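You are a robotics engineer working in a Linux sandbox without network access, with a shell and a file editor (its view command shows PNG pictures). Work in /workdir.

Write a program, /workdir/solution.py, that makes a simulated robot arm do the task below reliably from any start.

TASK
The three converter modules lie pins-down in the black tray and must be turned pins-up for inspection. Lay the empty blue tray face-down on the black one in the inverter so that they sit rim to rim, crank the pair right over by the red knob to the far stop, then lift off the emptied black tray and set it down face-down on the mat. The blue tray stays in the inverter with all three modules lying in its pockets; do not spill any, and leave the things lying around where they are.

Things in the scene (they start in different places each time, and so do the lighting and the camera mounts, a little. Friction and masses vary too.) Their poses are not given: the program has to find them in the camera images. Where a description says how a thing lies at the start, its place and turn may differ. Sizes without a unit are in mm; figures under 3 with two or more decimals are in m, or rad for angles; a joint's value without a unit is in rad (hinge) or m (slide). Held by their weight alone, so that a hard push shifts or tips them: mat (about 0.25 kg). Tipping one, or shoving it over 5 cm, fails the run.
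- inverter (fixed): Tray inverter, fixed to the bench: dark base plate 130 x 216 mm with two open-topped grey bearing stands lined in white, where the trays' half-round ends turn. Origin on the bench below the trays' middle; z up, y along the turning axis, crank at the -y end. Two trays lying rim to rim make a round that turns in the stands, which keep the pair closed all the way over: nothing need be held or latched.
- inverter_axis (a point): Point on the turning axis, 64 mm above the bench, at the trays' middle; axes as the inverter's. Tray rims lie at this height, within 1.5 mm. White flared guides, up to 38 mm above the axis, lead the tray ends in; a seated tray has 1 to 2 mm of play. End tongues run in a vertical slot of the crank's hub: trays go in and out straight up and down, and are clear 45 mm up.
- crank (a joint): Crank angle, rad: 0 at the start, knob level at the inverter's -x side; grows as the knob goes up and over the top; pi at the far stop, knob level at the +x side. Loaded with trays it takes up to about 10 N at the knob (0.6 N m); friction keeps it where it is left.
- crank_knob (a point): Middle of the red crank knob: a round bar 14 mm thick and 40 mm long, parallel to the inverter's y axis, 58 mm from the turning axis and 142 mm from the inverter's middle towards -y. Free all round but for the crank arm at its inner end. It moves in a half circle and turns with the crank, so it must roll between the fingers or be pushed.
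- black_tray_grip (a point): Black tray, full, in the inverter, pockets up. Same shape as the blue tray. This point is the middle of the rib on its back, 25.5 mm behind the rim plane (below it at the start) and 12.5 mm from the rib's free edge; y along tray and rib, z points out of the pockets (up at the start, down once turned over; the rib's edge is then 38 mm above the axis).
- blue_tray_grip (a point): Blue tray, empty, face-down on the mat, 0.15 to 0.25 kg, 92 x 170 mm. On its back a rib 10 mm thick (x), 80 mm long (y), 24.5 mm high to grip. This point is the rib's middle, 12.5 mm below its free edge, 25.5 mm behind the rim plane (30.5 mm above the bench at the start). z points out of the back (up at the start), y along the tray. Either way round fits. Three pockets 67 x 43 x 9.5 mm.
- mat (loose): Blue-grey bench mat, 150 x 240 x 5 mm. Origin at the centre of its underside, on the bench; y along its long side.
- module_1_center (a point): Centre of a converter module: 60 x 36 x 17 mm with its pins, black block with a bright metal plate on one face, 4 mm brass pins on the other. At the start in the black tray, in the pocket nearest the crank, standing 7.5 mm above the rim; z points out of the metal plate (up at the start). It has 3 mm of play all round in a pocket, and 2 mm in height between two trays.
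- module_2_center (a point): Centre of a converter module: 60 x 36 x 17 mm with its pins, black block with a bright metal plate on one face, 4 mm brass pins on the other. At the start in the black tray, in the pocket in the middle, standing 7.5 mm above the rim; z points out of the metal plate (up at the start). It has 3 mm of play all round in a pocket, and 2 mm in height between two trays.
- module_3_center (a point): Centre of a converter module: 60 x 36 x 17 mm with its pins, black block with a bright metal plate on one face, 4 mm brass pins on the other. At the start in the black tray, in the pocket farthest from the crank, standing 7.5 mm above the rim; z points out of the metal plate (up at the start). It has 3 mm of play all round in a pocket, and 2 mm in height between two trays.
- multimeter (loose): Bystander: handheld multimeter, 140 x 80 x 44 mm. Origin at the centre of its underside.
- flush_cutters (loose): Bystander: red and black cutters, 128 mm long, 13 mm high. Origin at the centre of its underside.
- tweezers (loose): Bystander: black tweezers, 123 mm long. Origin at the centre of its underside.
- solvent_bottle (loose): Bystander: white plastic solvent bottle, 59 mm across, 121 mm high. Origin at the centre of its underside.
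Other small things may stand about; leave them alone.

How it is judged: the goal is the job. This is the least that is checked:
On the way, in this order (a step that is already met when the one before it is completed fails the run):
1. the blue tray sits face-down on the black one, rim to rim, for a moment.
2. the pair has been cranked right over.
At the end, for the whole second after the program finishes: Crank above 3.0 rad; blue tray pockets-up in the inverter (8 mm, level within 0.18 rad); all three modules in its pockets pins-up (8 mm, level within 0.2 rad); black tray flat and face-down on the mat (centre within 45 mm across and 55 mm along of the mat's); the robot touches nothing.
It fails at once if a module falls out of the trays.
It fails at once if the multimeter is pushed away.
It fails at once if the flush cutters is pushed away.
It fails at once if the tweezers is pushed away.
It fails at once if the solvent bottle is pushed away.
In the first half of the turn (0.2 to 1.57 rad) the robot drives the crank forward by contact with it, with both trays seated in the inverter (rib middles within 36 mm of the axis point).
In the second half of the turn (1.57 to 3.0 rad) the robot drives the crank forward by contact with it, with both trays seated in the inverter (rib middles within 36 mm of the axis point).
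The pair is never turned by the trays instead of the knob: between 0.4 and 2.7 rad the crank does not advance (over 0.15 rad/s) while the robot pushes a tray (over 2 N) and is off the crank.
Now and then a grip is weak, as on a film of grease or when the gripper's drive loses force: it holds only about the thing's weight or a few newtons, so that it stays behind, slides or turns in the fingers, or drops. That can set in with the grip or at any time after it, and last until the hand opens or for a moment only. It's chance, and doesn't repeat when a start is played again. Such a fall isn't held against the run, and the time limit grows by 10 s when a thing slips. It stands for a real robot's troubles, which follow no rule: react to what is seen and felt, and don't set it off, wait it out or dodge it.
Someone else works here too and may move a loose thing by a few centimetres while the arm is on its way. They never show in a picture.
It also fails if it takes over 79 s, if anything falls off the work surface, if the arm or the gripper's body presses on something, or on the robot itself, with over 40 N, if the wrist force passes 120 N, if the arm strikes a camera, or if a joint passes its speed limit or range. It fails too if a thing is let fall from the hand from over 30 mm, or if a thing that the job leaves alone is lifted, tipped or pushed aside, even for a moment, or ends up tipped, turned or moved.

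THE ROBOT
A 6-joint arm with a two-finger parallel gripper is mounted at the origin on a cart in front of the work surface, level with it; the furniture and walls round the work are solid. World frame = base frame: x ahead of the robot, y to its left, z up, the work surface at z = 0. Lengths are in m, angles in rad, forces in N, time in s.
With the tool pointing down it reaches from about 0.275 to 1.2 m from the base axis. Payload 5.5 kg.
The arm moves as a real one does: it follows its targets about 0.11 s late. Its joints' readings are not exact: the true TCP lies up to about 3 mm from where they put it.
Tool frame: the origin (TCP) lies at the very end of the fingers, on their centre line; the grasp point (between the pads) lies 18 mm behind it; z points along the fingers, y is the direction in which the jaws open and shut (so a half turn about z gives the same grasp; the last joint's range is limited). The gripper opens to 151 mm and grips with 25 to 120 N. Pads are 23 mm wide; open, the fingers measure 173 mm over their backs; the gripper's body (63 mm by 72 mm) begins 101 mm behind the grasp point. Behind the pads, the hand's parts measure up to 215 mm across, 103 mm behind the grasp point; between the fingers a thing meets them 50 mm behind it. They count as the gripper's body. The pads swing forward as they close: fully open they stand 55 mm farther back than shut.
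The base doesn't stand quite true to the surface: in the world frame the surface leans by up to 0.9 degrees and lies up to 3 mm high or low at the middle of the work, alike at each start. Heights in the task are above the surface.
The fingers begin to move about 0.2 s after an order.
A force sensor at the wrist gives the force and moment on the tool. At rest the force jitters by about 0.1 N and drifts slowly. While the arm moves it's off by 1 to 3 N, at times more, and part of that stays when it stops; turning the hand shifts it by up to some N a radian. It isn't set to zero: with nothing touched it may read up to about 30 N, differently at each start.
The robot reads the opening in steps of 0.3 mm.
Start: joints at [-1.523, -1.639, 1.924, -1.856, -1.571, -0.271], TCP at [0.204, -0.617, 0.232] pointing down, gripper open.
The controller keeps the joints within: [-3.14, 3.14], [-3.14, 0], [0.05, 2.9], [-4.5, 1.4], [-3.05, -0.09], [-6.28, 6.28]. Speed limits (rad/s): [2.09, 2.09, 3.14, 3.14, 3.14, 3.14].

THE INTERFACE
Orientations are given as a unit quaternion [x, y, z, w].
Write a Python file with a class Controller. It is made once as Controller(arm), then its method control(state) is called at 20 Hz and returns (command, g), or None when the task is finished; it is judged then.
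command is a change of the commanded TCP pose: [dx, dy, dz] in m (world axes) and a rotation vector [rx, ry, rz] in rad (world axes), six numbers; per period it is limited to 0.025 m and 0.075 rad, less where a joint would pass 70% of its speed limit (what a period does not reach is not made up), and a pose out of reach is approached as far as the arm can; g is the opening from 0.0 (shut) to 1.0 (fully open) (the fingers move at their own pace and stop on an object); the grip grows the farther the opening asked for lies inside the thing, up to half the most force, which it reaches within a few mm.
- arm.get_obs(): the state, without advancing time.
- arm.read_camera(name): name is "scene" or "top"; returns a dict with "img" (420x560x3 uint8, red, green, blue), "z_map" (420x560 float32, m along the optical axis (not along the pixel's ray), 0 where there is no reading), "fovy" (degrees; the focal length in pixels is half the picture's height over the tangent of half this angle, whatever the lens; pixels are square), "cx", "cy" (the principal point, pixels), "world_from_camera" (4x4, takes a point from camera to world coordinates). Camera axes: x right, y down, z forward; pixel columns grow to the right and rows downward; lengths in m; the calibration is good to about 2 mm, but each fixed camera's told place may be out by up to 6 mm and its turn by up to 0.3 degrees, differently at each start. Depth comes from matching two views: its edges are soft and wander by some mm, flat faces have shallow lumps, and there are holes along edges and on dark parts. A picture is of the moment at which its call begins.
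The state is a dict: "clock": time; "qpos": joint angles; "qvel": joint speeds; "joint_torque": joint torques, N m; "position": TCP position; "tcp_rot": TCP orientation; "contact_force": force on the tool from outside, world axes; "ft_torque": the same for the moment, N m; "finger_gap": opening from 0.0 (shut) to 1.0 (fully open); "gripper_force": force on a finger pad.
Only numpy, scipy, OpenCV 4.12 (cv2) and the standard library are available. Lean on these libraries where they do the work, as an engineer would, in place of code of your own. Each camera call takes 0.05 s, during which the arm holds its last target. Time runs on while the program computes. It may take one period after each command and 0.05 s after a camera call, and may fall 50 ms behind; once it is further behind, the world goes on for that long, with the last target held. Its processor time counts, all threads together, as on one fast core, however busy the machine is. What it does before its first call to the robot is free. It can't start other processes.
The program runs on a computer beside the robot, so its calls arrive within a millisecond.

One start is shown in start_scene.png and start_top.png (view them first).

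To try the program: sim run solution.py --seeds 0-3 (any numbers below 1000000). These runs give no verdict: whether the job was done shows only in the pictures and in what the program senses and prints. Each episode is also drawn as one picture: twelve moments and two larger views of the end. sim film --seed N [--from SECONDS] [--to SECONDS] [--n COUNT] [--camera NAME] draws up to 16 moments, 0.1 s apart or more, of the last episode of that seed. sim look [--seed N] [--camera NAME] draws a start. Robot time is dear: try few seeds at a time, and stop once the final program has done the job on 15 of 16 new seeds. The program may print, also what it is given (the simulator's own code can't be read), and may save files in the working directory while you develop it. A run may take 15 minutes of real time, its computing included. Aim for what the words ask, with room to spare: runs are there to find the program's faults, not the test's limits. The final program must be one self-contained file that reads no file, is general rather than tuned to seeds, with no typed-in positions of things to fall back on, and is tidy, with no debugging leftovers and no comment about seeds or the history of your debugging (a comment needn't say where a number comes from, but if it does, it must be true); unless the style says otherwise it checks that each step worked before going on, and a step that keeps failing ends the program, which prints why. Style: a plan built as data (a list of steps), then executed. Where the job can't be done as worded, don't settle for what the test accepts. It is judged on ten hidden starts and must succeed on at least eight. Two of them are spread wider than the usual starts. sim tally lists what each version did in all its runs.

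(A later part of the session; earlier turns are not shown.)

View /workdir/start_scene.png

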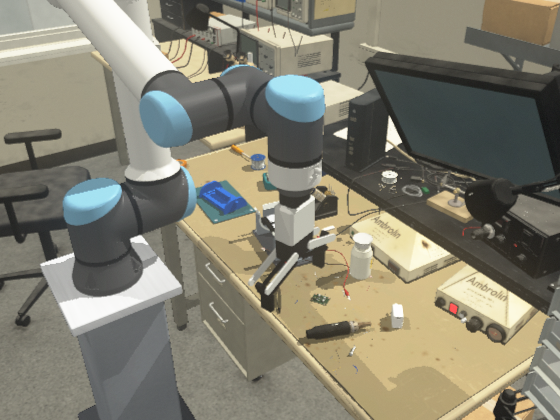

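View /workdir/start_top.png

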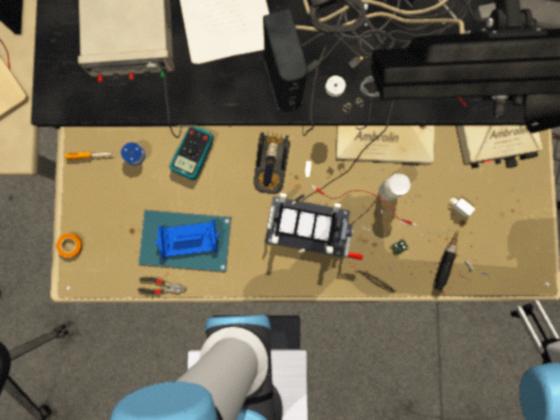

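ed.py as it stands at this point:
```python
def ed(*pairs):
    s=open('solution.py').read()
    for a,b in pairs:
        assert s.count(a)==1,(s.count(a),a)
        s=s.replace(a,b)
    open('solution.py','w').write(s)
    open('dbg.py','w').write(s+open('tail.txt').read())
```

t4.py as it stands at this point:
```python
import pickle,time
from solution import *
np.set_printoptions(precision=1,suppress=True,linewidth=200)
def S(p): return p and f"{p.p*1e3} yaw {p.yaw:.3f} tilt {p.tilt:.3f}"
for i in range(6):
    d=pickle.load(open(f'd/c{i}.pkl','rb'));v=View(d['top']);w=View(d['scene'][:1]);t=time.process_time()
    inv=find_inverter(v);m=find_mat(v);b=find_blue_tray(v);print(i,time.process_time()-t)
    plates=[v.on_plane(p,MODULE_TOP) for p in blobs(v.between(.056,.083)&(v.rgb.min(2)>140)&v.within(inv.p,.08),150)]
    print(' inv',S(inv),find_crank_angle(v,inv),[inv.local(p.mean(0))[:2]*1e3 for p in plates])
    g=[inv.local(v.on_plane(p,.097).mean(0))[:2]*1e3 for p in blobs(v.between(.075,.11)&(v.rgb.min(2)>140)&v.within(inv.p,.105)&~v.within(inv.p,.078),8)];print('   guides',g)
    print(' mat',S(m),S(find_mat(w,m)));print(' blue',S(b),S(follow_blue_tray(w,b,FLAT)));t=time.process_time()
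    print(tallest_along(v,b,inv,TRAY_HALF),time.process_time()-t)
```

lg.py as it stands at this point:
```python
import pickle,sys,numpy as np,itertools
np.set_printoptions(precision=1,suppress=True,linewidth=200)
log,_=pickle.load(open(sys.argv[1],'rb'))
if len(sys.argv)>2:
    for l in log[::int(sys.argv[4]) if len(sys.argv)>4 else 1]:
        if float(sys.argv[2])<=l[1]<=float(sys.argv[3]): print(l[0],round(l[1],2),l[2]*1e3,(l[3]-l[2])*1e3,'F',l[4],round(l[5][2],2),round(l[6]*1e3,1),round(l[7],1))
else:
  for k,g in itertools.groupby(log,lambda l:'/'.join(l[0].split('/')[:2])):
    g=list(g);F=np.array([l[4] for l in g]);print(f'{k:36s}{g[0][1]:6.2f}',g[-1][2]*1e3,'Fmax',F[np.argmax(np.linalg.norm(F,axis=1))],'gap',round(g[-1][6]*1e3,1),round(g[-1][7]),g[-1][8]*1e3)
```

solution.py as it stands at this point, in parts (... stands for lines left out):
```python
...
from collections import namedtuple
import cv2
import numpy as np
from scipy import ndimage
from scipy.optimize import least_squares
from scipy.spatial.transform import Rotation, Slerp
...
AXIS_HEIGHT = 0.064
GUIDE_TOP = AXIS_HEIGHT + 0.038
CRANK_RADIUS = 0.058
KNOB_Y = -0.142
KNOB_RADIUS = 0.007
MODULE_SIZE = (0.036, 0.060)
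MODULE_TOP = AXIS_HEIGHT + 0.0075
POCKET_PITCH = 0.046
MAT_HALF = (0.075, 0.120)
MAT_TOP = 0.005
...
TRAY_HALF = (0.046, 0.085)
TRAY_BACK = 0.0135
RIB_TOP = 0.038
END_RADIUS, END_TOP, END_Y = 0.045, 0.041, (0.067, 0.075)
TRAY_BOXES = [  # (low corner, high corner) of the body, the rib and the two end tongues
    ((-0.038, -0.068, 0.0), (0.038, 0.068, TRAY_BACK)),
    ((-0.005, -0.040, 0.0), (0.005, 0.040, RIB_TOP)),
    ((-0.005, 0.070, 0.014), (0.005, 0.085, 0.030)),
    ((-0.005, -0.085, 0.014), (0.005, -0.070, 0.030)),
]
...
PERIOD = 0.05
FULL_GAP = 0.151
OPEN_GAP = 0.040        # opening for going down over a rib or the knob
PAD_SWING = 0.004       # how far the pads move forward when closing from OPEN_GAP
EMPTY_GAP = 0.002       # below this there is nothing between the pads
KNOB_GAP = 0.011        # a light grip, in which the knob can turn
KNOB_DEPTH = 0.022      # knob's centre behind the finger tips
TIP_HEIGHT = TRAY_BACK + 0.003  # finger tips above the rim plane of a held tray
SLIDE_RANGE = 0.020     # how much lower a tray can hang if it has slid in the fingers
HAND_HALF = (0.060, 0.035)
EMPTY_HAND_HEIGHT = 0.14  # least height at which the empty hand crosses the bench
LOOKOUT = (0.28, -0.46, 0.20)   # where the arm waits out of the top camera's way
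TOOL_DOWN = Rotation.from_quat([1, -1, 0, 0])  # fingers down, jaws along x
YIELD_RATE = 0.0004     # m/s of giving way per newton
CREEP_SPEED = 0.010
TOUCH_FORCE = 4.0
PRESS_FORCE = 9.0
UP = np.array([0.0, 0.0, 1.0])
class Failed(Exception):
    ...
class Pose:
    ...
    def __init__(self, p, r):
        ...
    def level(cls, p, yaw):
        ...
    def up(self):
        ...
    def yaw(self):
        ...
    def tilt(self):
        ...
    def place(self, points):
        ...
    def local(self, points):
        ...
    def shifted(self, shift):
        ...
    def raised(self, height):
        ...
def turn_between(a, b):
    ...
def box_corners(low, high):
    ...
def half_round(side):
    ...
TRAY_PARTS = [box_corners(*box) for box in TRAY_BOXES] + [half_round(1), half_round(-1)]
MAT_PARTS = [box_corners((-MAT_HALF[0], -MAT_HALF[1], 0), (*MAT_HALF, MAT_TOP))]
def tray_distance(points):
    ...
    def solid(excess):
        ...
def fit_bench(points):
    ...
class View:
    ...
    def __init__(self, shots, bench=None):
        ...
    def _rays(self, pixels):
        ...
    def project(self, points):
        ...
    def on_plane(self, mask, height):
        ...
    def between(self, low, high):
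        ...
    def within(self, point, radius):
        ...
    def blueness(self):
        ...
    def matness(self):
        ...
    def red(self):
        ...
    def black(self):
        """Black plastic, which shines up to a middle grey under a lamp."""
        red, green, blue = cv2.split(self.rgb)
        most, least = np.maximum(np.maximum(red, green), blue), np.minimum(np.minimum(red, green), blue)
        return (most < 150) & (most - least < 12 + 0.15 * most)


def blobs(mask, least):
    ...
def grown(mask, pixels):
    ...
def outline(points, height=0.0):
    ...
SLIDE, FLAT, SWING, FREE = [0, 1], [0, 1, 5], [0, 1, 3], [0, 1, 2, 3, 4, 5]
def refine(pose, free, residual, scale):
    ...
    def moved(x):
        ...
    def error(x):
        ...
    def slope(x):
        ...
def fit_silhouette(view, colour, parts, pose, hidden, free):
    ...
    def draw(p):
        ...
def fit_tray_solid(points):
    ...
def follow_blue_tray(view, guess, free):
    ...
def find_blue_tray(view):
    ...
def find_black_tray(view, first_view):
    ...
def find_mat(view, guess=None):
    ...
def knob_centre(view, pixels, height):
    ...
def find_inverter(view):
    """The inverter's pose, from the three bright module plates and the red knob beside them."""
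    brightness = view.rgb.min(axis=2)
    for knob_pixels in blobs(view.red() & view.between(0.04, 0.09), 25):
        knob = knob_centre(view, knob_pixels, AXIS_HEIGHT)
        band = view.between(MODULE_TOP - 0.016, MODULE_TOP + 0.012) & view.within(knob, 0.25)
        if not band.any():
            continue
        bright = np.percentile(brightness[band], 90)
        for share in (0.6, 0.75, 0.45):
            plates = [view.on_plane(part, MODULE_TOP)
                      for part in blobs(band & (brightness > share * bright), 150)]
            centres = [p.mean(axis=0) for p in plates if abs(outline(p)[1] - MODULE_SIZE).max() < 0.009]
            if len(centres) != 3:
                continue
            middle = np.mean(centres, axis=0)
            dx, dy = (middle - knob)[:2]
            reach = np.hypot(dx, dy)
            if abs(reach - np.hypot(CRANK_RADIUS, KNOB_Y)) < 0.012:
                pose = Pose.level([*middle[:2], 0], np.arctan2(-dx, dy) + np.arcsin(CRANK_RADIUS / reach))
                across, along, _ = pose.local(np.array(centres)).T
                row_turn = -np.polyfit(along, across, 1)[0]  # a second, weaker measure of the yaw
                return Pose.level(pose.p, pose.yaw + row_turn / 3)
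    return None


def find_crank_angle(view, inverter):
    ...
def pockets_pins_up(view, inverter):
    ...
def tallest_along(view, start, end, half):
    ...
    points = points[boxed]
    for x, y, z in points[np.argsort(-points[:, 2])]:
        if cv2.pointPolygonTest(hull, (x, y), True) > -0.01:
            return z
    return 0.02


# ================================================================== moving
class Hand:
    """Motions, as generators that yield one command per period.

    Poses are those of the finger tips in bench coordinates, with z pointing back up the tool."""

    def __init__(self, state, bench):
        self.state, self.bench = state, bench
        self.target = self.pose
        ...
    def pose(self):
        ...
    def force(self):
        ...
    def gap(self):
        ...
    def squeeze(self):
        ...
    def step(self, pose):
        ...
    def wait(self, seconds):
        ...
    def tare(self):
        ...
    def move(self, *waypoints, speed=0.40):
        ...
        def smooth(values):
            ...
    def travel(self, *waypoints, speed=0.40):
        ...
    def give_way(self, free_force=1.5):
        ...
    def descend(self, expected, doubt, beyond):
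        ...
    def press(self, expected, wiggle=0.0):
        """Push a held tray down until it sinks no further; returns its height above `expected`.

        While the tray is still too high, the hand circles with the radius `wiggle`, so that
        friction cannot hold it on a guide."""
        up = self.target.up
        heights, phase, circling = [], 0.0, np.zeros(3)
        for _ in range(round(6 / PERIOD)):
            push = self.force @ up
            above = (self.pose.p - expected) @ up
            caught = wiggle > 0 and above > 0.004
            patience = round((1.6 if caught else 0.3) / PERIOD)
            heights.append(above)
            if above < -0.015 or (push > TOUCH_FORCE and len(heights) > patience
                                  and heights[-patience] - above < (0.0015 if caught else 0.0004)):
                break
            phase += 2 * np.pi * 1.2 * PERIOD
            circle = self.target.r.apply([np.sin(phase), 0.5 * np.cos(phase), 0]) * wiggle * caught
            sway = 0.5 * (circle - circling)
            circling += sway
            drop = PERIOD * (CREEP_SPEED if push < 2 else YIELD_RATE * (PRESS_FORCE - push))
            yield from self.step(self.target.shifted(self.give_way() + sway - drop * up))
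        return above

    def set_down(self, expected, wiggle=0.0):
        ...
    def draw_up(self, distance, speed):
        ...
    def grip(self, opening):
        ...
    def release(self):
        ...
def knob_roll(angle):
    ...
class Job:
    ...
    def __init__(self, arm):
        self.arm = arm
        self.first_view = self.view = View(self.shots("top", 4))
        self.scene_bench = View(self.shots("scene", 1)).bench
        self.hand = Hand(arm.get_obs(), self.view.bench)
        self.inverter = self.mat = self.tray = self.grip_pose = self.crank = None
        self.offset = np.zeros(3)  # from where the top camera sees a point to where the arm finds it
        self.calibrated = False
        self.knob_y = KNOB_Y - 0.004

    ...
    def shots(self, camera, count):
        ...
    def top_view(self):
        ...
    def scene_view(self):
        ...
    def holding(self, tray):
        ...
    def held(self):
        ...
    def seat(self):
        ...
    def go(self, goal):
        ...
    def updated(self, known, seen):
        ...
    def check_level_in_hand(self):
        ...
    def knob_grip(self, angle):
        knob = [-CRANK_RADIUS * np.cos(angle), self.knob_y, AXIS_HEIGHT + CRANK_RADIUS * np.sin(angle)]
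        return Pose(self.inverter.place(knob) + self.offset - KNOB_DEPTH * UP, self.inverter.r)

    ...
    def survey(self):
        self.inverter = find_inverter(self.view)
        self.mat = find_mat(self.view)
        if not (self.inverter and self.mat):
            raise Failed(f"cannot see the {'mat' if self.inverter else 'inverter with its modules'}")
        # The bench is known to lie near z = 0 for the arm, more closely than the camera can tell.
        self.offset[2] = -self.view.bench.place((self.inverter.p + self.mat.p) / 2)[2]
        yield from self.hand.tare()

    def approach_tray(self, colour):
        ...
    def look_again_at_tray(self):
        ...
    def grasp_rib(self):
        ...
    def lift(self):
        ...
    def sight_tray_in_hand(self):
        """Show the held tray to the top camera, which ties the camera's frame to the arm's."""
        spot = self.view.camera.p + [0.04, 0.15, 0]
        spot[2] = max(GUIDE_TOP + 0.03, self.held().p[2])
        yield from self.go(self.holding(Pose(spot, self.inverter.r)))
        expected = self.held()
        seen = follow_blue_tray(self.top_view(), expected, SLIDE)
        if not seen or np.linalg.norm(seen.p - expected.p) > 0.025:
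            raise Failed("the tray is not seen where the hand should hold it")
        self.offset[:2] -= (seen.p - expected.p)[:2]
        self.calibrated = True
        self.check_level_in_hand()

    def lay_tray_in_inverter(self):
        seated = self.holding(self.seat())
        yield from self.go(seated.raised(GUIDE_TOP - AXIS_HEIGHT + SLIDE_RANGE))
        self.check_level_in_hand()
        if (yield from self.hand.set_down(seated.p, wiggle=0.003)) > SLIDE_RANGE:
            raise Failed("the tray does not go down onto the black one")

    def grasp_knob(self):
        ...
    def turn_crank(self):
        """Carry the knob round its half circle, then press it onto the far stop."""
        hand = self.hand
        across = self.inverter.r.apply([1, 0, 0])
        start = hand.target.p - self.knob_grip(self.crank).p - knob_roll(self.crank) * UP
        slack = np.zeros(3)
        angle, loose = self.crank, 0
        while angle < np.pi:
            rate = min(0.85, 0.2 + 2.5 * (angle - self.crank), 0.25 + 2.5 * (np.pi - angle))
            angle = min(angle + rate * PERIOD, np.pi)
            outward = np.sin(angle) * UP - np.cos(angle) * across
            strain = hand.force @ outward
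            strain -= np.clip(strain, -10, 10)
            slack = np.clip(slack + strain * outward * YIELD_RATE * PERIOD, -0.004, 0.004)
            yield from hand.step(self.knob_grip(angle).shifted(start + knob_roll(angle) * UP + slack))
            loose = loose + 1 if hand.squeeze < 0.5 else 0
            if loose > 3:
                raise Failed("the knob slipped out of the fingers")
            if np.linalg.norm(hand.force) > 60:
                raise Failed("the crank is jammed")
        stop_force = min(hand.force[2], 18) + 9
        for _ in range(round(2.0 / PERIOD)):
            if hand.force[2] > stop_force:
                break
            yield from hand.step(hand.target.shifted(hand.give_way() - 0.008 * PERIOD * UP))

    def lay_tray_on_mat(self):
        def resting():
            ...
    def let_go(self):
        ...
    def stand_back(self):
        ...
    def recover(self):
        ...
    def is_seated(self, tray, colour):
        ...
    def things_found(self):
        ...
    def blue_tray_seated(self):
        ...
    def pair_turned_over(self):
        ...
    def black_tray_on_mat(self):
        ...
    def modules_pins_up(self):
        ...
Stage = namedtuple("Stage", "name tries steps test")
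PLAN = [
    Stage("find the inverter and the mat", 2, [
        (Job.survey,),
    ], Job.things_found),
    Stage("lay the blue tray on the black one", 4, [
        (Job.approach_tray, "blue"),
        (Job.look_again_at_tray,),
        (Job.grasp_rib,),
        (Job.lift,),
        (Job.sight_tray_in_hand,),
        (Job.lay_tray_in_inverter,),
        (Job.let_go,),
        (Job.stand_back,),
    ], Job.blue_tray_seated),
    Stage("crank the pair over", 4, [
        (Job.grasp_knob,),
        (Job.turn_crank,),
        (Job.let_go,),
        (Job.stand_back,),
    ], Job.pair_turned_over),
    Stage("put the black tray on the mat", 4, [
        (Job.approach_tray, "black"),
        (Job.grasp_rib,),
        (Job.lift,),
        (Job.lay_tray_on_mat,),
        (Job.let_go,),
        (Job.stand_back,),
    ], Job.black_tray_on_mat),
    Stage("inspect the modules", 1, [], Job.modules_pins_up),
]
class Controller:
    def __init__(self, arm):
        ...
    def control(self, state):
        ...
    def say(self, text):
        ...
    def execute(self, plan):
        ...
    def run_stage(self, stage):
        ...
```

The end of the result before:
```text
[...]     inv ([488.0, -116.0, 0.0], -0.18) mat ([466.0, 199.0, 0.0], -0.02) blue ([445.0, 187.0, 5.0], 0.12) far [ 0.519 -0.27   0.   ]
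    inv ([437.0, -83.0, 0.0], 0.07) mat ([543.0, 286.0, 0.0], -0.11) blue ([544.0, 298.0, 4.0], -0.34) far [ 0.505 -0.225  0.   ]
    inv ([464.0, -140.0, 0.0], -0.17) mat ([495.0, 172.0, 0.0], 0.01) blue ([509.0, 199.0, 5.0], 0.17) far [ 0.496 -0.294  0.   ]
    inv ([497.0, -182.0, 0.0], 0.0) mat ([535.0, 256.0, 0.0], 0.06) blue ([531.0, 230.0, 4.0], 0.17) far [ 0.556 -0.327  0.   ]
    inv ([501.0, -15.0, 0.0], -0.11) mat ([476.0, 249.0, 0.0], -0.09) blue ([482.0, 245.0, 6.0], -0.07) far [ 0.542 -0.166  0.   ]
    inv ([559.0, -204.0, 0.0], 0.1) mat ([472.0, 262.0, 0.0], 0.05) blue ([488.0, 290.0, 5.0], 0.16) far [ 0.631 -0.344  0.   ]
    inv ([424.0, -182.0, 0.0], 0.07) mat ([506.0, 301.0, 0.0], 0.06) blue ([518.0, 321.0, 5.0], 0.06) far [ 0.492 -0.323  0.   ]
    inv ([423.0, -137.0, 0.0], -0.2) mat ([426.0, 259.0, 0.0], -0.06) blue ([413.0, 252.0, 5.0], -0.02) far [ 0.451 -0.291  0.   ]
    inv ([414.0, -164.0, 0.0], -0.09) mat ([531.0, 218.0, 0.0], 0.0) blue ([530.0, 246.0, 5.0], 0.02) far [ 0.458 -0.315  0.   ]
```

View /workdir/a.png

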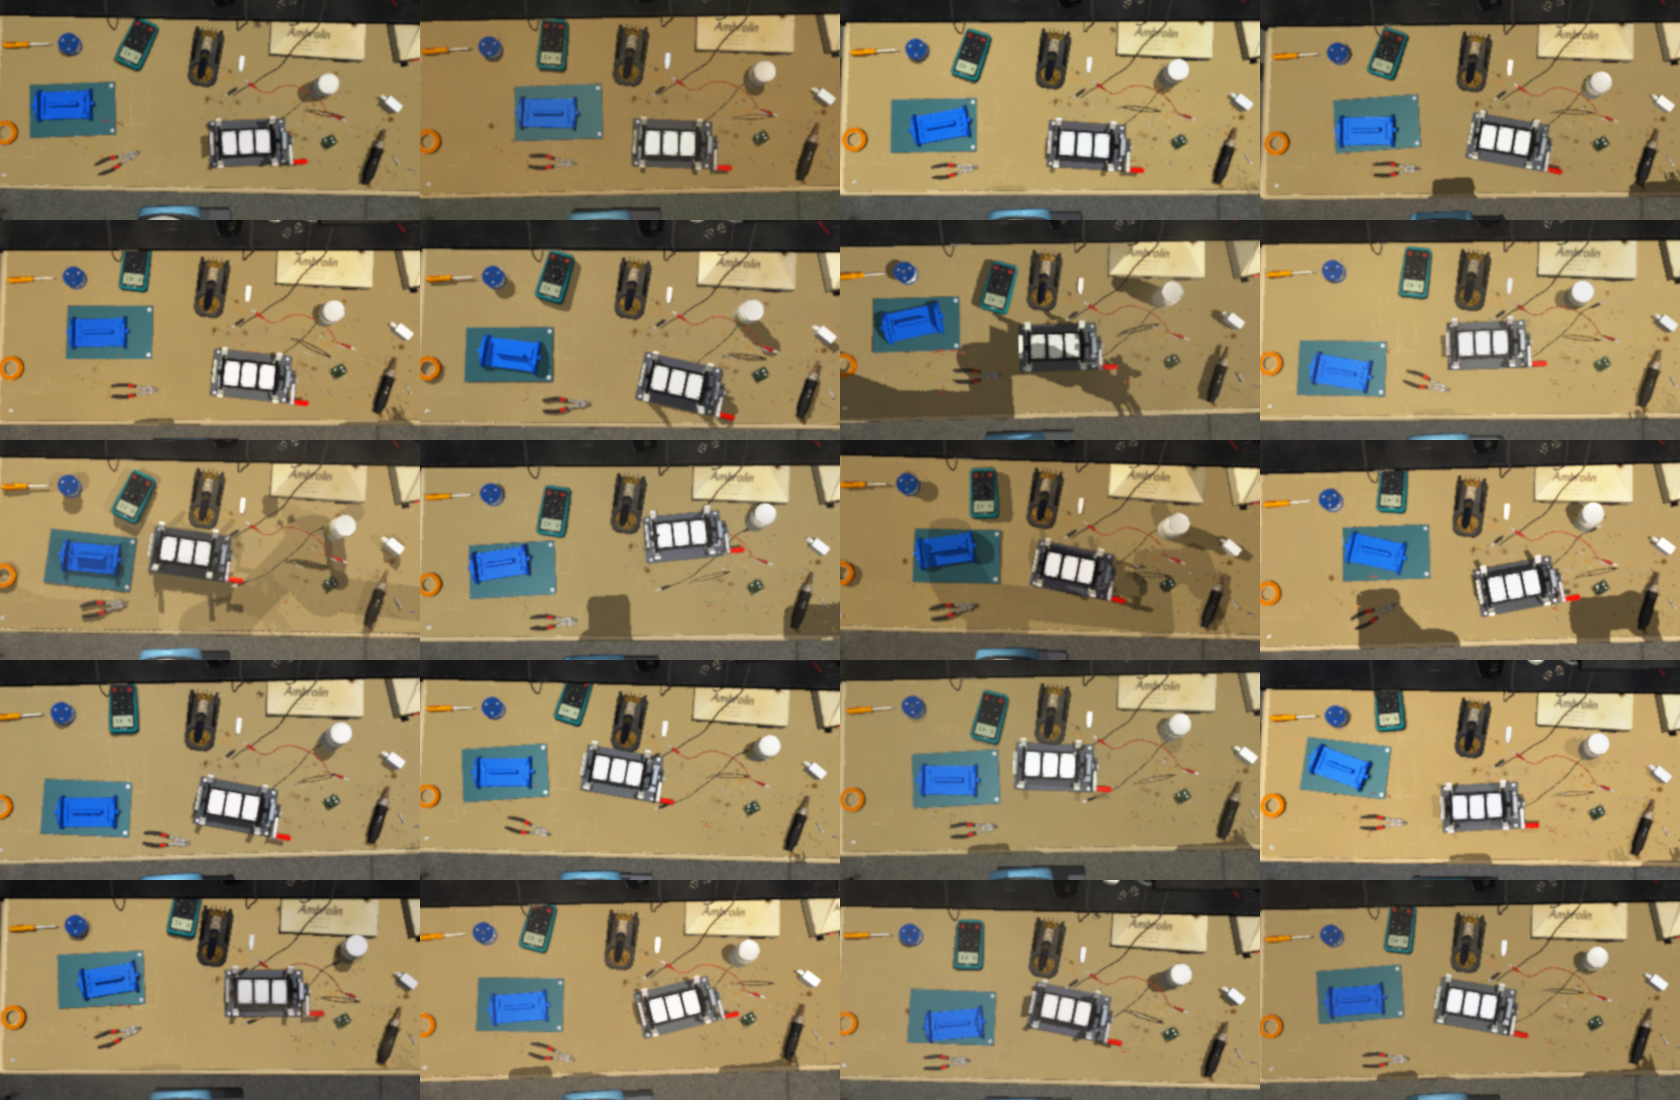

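```bash
cd /workdir; cat > e7.py <<'E'
from ed import ed
ed(("for share in (0.6, 0.75, 0.45):","for share in (0.42, 0.5, 0.6, 0.75):  # the lowest that parts the plates keeps shaded corners"),
("(most < 150) & (most - least < 12 + 0.15 * most)","(most < 165) & (most - least < 13 + 0.18 * most)"),
("range(round(6 / PERIOD))","range(round(8 / PERIOD))"),
("EMPTY_HAND_HEIGHT = 0.14 ","WRIST_HEIGHT, WRIST_ROOM = 0.45, 0.11  # top of the wrist above the tips; room to keep round its axis\nEMPTY_HAND_HEIGHT = 0.14 "),
("""

# ================================================================== moving""",'''

def lean_needed(view, point):
    """How far the hand must lean back at this point to keep the wrist clear of things overhead."""
    x, y, _ = view.cloud.transpose(2, 0, 1)
    overhead = view.valid & view.between(0.35, 0.7) & (x > point[0] - 0.05) & (abs(y - point[1]) < 0.15)
    if overhead.sum() < 50:
        return 0.0
    return np.clip((point[0] + WRIST_ROOM - np.percentile(x[overhead], 1)) / WRIST_HEIGHT, 0.0, 0.35)


# ================================================================== moving'''),
("""        self.knob_y = KNOB_Y - 0.004
""","""        self.off_centre = np.zeros(3)  # from the hand to the middle of the tray it holds
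        self.knob_y = KNOB_Y - 0.004
        self.knob_lean = 0.0
"""),
("""        return Pose(self.inverter.place(knob) + self.offset - KNOB_DEPTH * UP, self.inverter.r)
""","""        leaning = self.inverter.r * Rotation.from_euler("y", -self.knob_lean)
        return Pose(self.inverter.place(knob) + self.offset, leaning).raised(-KNOB_DEPTH)
"""),
("""        yield from self.hand.tare()

    def approach""","""        self.knob_lean = lean_needed(self.view, self.knob_grip(np.pi).p)
        yield from self.hand.tare()

    def approach"""),
("start = hand.target.p - self.knob_grip(self.crank).p - knob_roll(self.crank) * UP","start = hand.target.p - self.knob_grip(self.crank).raised(knob_roll(self.crank)).p"),
("self.knob_grip(angle).shifted(start + knob_roll(angle) * UP + slack)","self.knob_grip(angle).raised(knob_roll(angle)).shifted(start + slack)"),
("""        self.offset[:2] -= (seen.p - expected.p)[:2]
""","""        # The jaws centre the rib across, so any error that way is the camera's.
        across, along, _ = expected.local(seen.p)
        self.offset -= expected.r.apply([across, 0, 0])
        self.off_centre = expected.r.apply([0, along, 0])
"""),
("seated = self.holding(self.seat())","seated = self.holding(self.seat()).shifted(-self.off_centre)"),
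)
E
python3 e7.py; OMP_NUM_THREADS=1 python3 t4.py | grep -E "inv "; mv d/r_* d/old; sim run dbg.py --seeds 26,10,22,25;  for f in d/r_*; do echo $f; python3 lg.py $f | grep -E "set_down|grip|crank|draw|stand"; done
```

```text
 inv [ 506.8 -110.     0. ] yaw -0.211 tilt 0.000 0.005893357025807322 [array([-0.6,  0.1]), array([-0.2, 45.5]), array([  0.5, -45.9])]
 inv [ 513.7 -106.4    0. ] yaw 0.196 tilt 0.000 0.0 [array([ 0.4, 44.9]), array([0.2, 0.4]), array([ -0.5, -45.4])]
 inv [ 412.2 -178.2    0. ] yaw -0.180 tilt 0.000 0.0 [array([ 0.4, 46. ]), array([-0.3, -0.3]), array([ -0.6, -45.9])]
 inv [ 406.5 -178.     0. ] yaw 0.032 tilt 0.000 0.0 [array([ 0.7, 45.3]), array([ 0.1, -0.2]), array([ -0.1, -45.1])]
 inv [499.6 -66.6   0. ] yaw -0.190 tilt 0.000 0.0 [array([-0. , 45.8]), array([ 0.2, -0.6]), array([ -0.3, -45.3])]
 inv [460.9 -52.3   0. ] yaw -0.100 tilt 0.000 0.017700831555689897 [array([-0.3,  0.2]), array([ -0.8, -46. ]), array([ 0.6, 45.2])]
seed 26: ran (46.23 s, 0.28 s of it while the program computed)
  peaks (forces smoothed over 0.04 s; joint_speed as a share of its limit): {'wrist_N': 63.86, 'joint_speed': 0.55}
  printed:
      0.3 s  find the inverter and the mat: done
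     17.1 s  lay the blue tray on the black one: done
     28.2 s  crank the pair over: done
     44.7 s  put the black tray on the mat: done
     44.7 s  inspect the modules: done
     44.7 s  the job is done
    d/r_559_204.pkl offset [0.006  0.0016 0.    ]
seed 10: ran (43.3 s, 0.2 s of it while the program computed)
  peaks (forces smoothed over 0.04 s; joint_speed as a share of its limit): {'wrist_N': 26.54, 'joint_speed': 0.54}
  printed:
      0.3 s  find the inverter and the mat: done
     15.6 s  lay the blue tray on the black one: done
     26.1 s  crank the pair over: done
     41.7 s  put the black tray on the mat: done
     41.7 s  inspect the modules: done
     41.7 s  the job is done
    d/r_465_201.pkl offset [-0.0009 -0.0001  0.009 ]
seed 22: ran (44.77 s, 0.27 s of it while the program computed)
  peaks (forces smoothed over 0.04 s; joint_speed as a share of its limit): {'wrist_N': 24.65, 'joint_speed': 0.51}
  printed:
      0.3 s  find the inverter and the mat: done
     16.4 s  lay the blue tray on the black one: done
     27.4 s  crank the pair over: done
     43.2 s  put the black tray on the mat: done
     43.2 s  inspect the modules: done
     43.2 s  the job is done
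    d/r_437_82.pkl offset [ 0.0019  0.0027 -0.001 ]
seed 25: ran (44.03 s, 0.18 s of it while the program computed)
  peaks (forces smoothed over 0.04 s; joint_speed as a share of its limit): {'wrist_N': 25.66, 'joint_speed': 0.54}
  printed:
      0.3 s  find the inverter and the mat: done
     16.2 s  lay the blue tray on the black one: done
     27.6 s  crank the pair over: done
     42.5 s  put the black tray on the mat: done
     42.5 s  inspect the modules: done
     42.5 s  the job is done
    d/r_501_14.pkl offset [ 0.0044 -0.0031  0.0018]
seed 10 drawn, picture: /workdir/pics/film_46_10.png
seed 22 drawn, picture: /workdir/pics/film_46_22.png
seed 25 drawn, picture: /workdir/pics/film_46_25.png
seed 26 drawn, picture: /workdir/pics/film_46_26.png
4 run
d/r_437_82.pkl
grasp_rib/grip                        5.80 [543.7 301.1  20.7] Fmax [-2.4 -0.6 19. ] gap 5.6 62 [-0.9  2.5 -2.8]
lift/draw_up                          6.95 [542.6 300.8  22.8] Fmax [-0.5  0.1  8.8] gap 5.6 61 [-0.9  2.5 -1. ]
lay_tray_in_inverter/set_down        10.25 [439.7 -80.7  78.1] Fmax [-3.2  2.5 14.8] gap 5.6 62 [ 1.9  2.7 -1. ]
stand_back/go                        14.80 [ 280.4 -459.2  199.9] Fmax [-0.3  0.1  5.1] gap 40.0 0 [ 1.9  2.7 -1. ]
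grasp_knob/grip                      19.40 [ 390.9 -229.6   39.7] Fmax [-5.6  4.  11. ] gap 12.1 34 [ 1.9  2.7 -1. ]
turn_crank                           20.50 [ 506.5 -222.    40.3] Fmax [-15.7   4.5  20.4] gap 11.8 37 [ 1.9  2.7 -1. ]
stand_back/go                        25.55 [ 280.2 -459.7  200. ] Fmax [2.  2.3 1.2] gap 40.0 0 [ 1.9  2.7 -1. ]
grasp_rib/grip                       31.73 [439.9 -80.4  78.8] Fmax [-5.3  1.9 19.4] gap 5.6 61 [ 1.9  2.7 -1. ]
lift/draw_up                         32.88 [439.2 -79.9 122.9] Fmax [-1.  -0.3  8.5] gap 5.6 61 [ 1.9  2.7 -1. ]
lay_tray_on_mat/set_down             36.58 [546.1 289.4  21.5] Fmax [-2.3 -0.8 14.2] gap 5.6 62 [ 1.9  2.7 -1. ]
stand_back/go                        40.23 [ 280.4 -458.8  200.3] Fmax [1.8 1.7 4. ] gap 40.0 0 [ 1.9  2.7 -1. ]
d/r_465_201.pkl
grasp_rib/grip                        5.65 [481.9 224.7  30.5] Fmax [-4.6 -0.1 21.4] gap 5.6 62 [2.5 0.6 8.3]
lift/draw_up                          6.80 [480.8 224.6  32.7] Fmax [0.5 0.4 7.1] gap 5.6 61 [2.5 0.6 9. ]
lay_tray_in_inverter/set_down         9.95 [ 464.7 -200.6   89.9] Fmax [-3.4  2.1 13.5] gap 5.6 62 [-0.9 -0.1  9. ]
stand_back/go                        14.30 [ 280.3 -459.7  199.9] Fmax [0.1 0.6 4.9] gap 40.0 0 [-0.9 -0.1  9. ]
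grasp_knob/grip                      18.30 [ 438.6 -356.4   49.8] Fmax [1.  4.8 7.4] gap 12.1 36 [-0.9 -0.1  9. ]
turn_crank                           19.40 [ 552.1 -332.4   49.6] Fmax [-17.1   5.7  17.9] gap 11.8 40 [-0.9 -0.1  9. ]
stand_back/go                        24.50 [ 280.4 -459.9  200. ] Fmax [2.8 1.3 0.6] gap 40.0 0 [-0.9 -0.1  9. ]
grasp_rib/grip                       30.09 [ 465.3 -202.1   90.4] Fmax [-3.6  3.7 18.7] gap 5.6 61 [-0.9 -0.1  9. ]
lift/draw_up                         31.24 [ 464.7 -201.5  134.5] Fmax [-0.8 -0.   8.2] gap 5.6 61 [-0.9 -0.1  9. ]
lay_tray_on_mat/set_down             35.14 [487.7 224.6  31.1] Fmax [-3.7 -0.2 16.9] gap 5.6 63 [-0.9 -0.1  9. ]
stand_back/go                        38.84 [ 280.  -459.7  200.3] Fmax [-0.3  0.3  4.1] gap 40.0 0 [-0.9 -0.1  9. ]
d/r_501_14.pkl
grasp_rib/grip                        5.65 [486.1 242.7  24.6] Fmax [-3.6 -0.3 21.9] gap 5.6 62 [ 3.1 -2.9  0.7]
lift/draw_up                          6.80 [485.  242.5  26.8] Fmax [-0.2  0.1  9.4] gap 5.6 61 [ 3.1 -2.9  1.8]
lay_tray_in_inverter/set_down         9.70 [507.2 -19.2  81.3] Fmax [-7.6  2.9 21.1] gap 5.6 64 [ 4.4 -3.1  1.8]
stand_back/go                        14.30 [ 280.1 -459.7  199.9] Fmax [0.8 0.5 4.5] gap 40.0 0 [ 4.4 -3.1  1.8]
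grasp_knob/grip                      19.45 [ 430.3 -156.    42.6] Fmax [-11.4   3.1  12.5] gap 12.1 34 [ 4.4 -3.1  1.8]
turn_crank                           20.55 [ 545.4 -170.1   43.8] Fmax [-14.9  -0.8  19.3] gap 11.8 37 [ 4.4 -3.1  1.8]
stand_back/go                        25.55 [ 280.2 -459.7  200.1] Fmax [2.1 3.2 1.9] gap 40.0 0 [ 4.4 -3.1  1.8]
grasp_rib/grip                       32.09 [506.5 -17.9  81.3] Fmax [-4.2  3.  19.3] gap 5.6 61 [ 4.4 -3.1  1.8]
lift/draw_up                         33.24 [505.9 -17.7 125.4] Fmax [ 2.2  0.3 -3.1] gap 4.5 64 [ 4.4 -3.1  1.8]
lay_tray_on_mat/set_down             36.54 [481.7 246.5  29.7] Fmax [-3.2 -1.1 13.6] gap 4.5 65 [ 4.4 -3.1  1.8]
stand_back/go                        39.64 [ 280.1 -459.2  200.4] Fmax [0.4 0.  4.7] gap 40.0 0 [ 4.4 -3.1  1.8]
d/r_559_204.pkl
grasp_rib/grip                        5.97 [487.5 291.   22.4] Fmax [-1.7 -0.1 18.7] gap 5.6 62 [-1.3  0.9 -0.2]
lift/draw_up                          7.12 [486.4 290.7  24.5] Fmax [-0.5 -0.2 10. ] gap 5.6 61 [-1.3  0.9  0. ]
lay_tray_in_inverter/set_down        11.28 [ 565.5 -203.    81. ] Fmax [-2.3  2.  12.1] gap 5.6 62 [6.  1.6 0. ]
stand_back/go                        15.62 [ 280.4 -459.8  199.9] Fmax [2.3 3.1 3. ] gap 40.0 0 [6.  1.6 0. ]
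grasp_knob/grip                      20.12 [ 525.9 -353.    41.2] Fmax [-2.3  3.6  7.9] gap 12.1 36 [6.  1.6 0. ]
turn_crank                           21.23 [ 641.5 -342.4   41. ] Fmax [-15.2   0.9  11.6] gap 11.8 40 [6.  1.6 0. ]
stand_back/go                        26.32 [ 281.  -459.8  200. ] Fmax [2.1 1.7 1.2] gap 40.0 0 [6.  1.6 0. ]
grasp_rib/grip                       32.33 [ 565.7 -202.8   81. ] Fmax [-4.4  4.3 18.6] gap 5.6 61 [6.  1.6 0. ]
lift/draw_up                         33.48 [ 565.  -202.3  125.1] Fmax [-0.6  0.2  7.4] gap 5.6 61 [6.  1.6 0. ]
lay_tray_on_mat/set_down             38.12 [478.8 262.2  22.5] Fmax [-2.3 -0.4 14.2] gap 5.6 62 [6.  1.6 0. ]
stand_back/go                        41.77 [ 280.1 -459.2  200.2] Fmax [0.3 3.3 4.4] gap 40.0 0 [6.  1.6 0. ]
```

```bash
cd /workdir; python3 lg.py d/r_559_204.pkl; python3 lg.py d/r_559_204.pkl | awk 0; python3 - <<'E'
import pickle,numpy as np
log,_=pickle.load(open('d/r_559_204.pkl','rb'))
i=int(np.argmax([np.linalg.norm(l[4]) for l in log]));np.set_printoptions(precision=1,suppress=True)
for l in log[i-6:i+8]: print(l[0],round(l[1],2),l[2]*1e3,l[4],l[5],l[6],l[7])
E
sim film --seed 26 --from 22 --to 27 --n 6 --camera scene
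```

```text
survey/tare                           0.25 [ 200.3 -615.9  230.9] Fmax [ 0.2 -0.1  0. ] gap 151.1 0 [ 0.   0.  -0.2]
approach_tray/go                      0.35 [487.8 289.8  63.5] Fmax [0.4 3.6 1.2] gap 40.0 0 [ 0.   0.  -0.2]
look_again_at_tray/travel             3.52 [486.6 290.7  55.6] Fmax [-0.5  0.6 -0.8] gap 40.0 0 [-1.3  0.9 -0.2]
grasp_rib/descend                     3.98 [487.  290.8  14.6] Fmax [-2.5 -0.9 13. ] gap 40.0 6 [-1.3  0.9 -0.2]
grasp_rib/move                        5.83 [486.8 290.8  15.6] Fmax [-2.9 -1.2 15.5] gap 40.0 0 [-1.3  0.9 -0.2]
grasp_rib/grip                        5.97 [487.5 291.   22.4] Fmax [-1.7 -0.1 18.7] gap 5.6 62 [-1.3  0.9 -0.2]
lift/draw_up                          7.12 [486.4 290.7  24.5] Fmax [-0.5 -0.2 10. ] gap 5.6 61 [-1.3  0.9  0. ]
sight_tray_in_hand/go                 7.38 [412.4  64.1 148.4] Fmax [-0.2 -0.1 -3.4] gap 5.6 61 [-1.3  0.9  0. ]
lay_tray_in_inverter/go               8.93 [ 565.  -202.6  138.5] Fmax [ 0.3 -0.2 -3.6] gap 5.6 61 [6.  1.6 0. ]
lay_tray_in_inverter/set_down        11.28 [ 565.5 -203.    81. ] Fmax [-2.3  2.  12.1] gap 5.6 62 [6.  1.6 0. ]
let_go/release                       14.93 [ 565.5 -203.    81. ] Fmax [-1.5  1.4  8.4] gap 27.9 0 [6.  1.6 0. ]
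let_go/move                          15.32 [ 565.4 -202.9  102.5] Fmax [ 0.3 -0.3  3.8] gap 40.0 0 [6.  1.6 0. ]
stand_back/go                        15.62 [ 280.4 -459.8  199.9] Fmax [2.3 3.1 3. ] gap 40.0 0 [6.  1.6 0. ]
grasp_knob/go                        17.12 [ 518.7 -353.5   78.8] Fmax [1.8 1.9 3.6] gap 40.0 0 [6.  1.6 0. ]
grasp_knob/descend                   18.93 [ 524.8 -353.1   46. ] Fmax [-0.2  0.1  2.1] gap 40.0 0 [6.  1.6 0. ]
grasp_knob/grip                      20.12 [ 525.9 -353.    41.2] Fmax [-2.3  3.6  7.9] gap 12.1 36 [6.  1.6 0. ]
turn_crank                           21.23 [ 641.5 -342.4   41. ] Fmax [-15.2   0.9  11.6] gap 11.8 40 [6.  1.6 0. ]
let_go/release                       25.68 [ 640.3 -342.5   40.1] Fmax [-30.8  -6.8   0.8] gap 25.9 14 [6.  1.6 0. ]
let_go/move                          26.02 [ 637.  -342.6   61.7] Fmax [-65.7 -12.2   9.3] gap 40.0 0 [6.  1.6 0. ]
stand_back/go                        26.32 [ 281.  -459.8  200. ] Fmax [2.1 1.7 1.2] gap 40.0 0 [6.  1.6 0. ]
approach_tray/go                     28.23 [ 565.  -202.3  122.8] Fmax [3.  2.3 0.7] gap 40.0 0 [6.  1.6 0. ]
grasp_rib/descend                    30.23 [ 565.7 -202.7   73.4] Fmax [1.1 0.4 4.1] gap 40.0 2 [6.  1.6 0. ]
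grasp_rib/move                       32.17 [ 565.3 -202.5   74.2] Fmax [-0.7  1.6  9.9] gap 40.0 0 [6.  1.6 0. ]
grasp_rib/grip                       32.33 [ 565.7 -202.8   81. ] Fmax [-4.4  4.3 18.6] gap 5.6 61 [6.  1.6 0. ]
lift/draw_up                         33.48 [ 565.  -202.3  125.1] Fmax [-0.6  0.2  7.4] gap 5.6 61 [6.  1.6 0. ]
lay_tray_on_mat/go                   34.58 [478.1 262.1  81.4] Fmax [-0.3  0.1 -4.3] gap 5.6 61 [6.  1.6 0. ]
lay_tray_on_mat/travel               37.58 [478.2 262.1  61.4] Fmax [ 0.2 -0.1 -4.4] gap 5.6 61 [6.  1.6 0. ]
lay_tray_on_mat/set_down             38.12 [478.8 262.2  22.5] Fmax [-2.3 -0.4 14.2] gap 5.6 62 [6.  1.6 0. ]
let_go/release                       41.08 [478.9 262.2  22.5] Fmax [-1.8 -0.4  8.9] gap 27.9 0 [6.  1.6 0. ]
let_go/move                          41.48 [478.7 262.2  44.1] Fmax [-0.   0.8  3.3] gap 40.0 0 [6.  1.6 0. ]
stand_back/go                        41.77 [ 280.1 -459.2  200.2] Fmax [0.3 3.3 4.4] gap 40.0 0 [6.  1.6 0. ]
                                     44.67 [ 280.  -459.7  200. ] Fmax [-0.3 -0.2  2.3] gap 40.0 0 [6.  1.6 0. ]
let_go/release 25.77 [ 641.5 -342.5   40.9] [-7.5  3.7 13.2] [1.3 2.8 0.2] 0.0118176525198939 40.57779472517723
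let_go/release 25.82 [ 641.5 -342.5   41. ] [-4.7  2.3  7.8] [0.7 2.1 0.1] 0.0118176525198939 39.728950179414824
let_go/release 25.88 [ 641.5 -342.5   41. ] [-4.   1.7  6.8] [0.5 1.8 0. ] 0.0118176525198939 39.57692370226141
let_go/release 25.93 [ 641.6 -342.5   41. ] [ 0.2 -0.1  0.2] [-0.2  0.4 -0.1] 0.018289224137931034 0.32405678379291203
let_go/release 25.98 [ 640.3 -342.5   40.1] [-30.8  -6.8   0.8] [-2.8 11.8 -0.5] 0.02588628647214854 14.423733725601
let_go/move 26.02 [ 638.1 -342.6   38.9] [-59.8  -9.1  10.5] [-3.8 22.  -0.6] 0.033483348806366046 28.613002124475315
let_go/move 26.07 [ 635.9 -342.7   38. ] [-65.7 -12.2   9.3] [-4.7 24.5 -0.8] 0.03882942970822281 32.16987071209587
let_go/move 26.12 [ 635.  -342.6   38.9] [-40.5 -20.7 -29.5] [-7.7 18.4 -1.5] 0.0391108023872679 19.493880173849902
let_go/move 26.18 [ 634.3 -341.2   42.2] [-31.2  -2.2 -11.7] [-1.6 11.  -0.2] 0.039392175066313 9.3491512118635
let_go/move 26.23 [ 636.6 -341.5   51.8] [1.1 0.2 0.1] [-0.2  0.  -0.1] 0.039954920424403184 0.0
let_go/move 26.27 [ 637.  -342.6   61.7] [ 0.2 -0.4  1.5] [-0.3  0.3 -0.1] 0.039954920424403184 0.0
stand_back/go/travel/move 26.32 [ 636.5 -343.2   69. ] [-0.2 -0.2  1.9] [-0.2  0.3 -0.1] 0.039954920424403184 0.0
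stand_back/go/travel/move 26.38 [ 636.1 -343.4   73.2] [-0.4 -0.6  0.9] [-0.2  0.4 -0.1] 0.039954920424403184 0.0
stand_back/go/travel/move 26.43 [ 635.7 -343.2   75.5] [ 0.2 -0.3 -0.2] [-0.2  0.4 -0.1] 0.039954920424403184 0.0
picture: /workdir/pics/part_1_26.png
```

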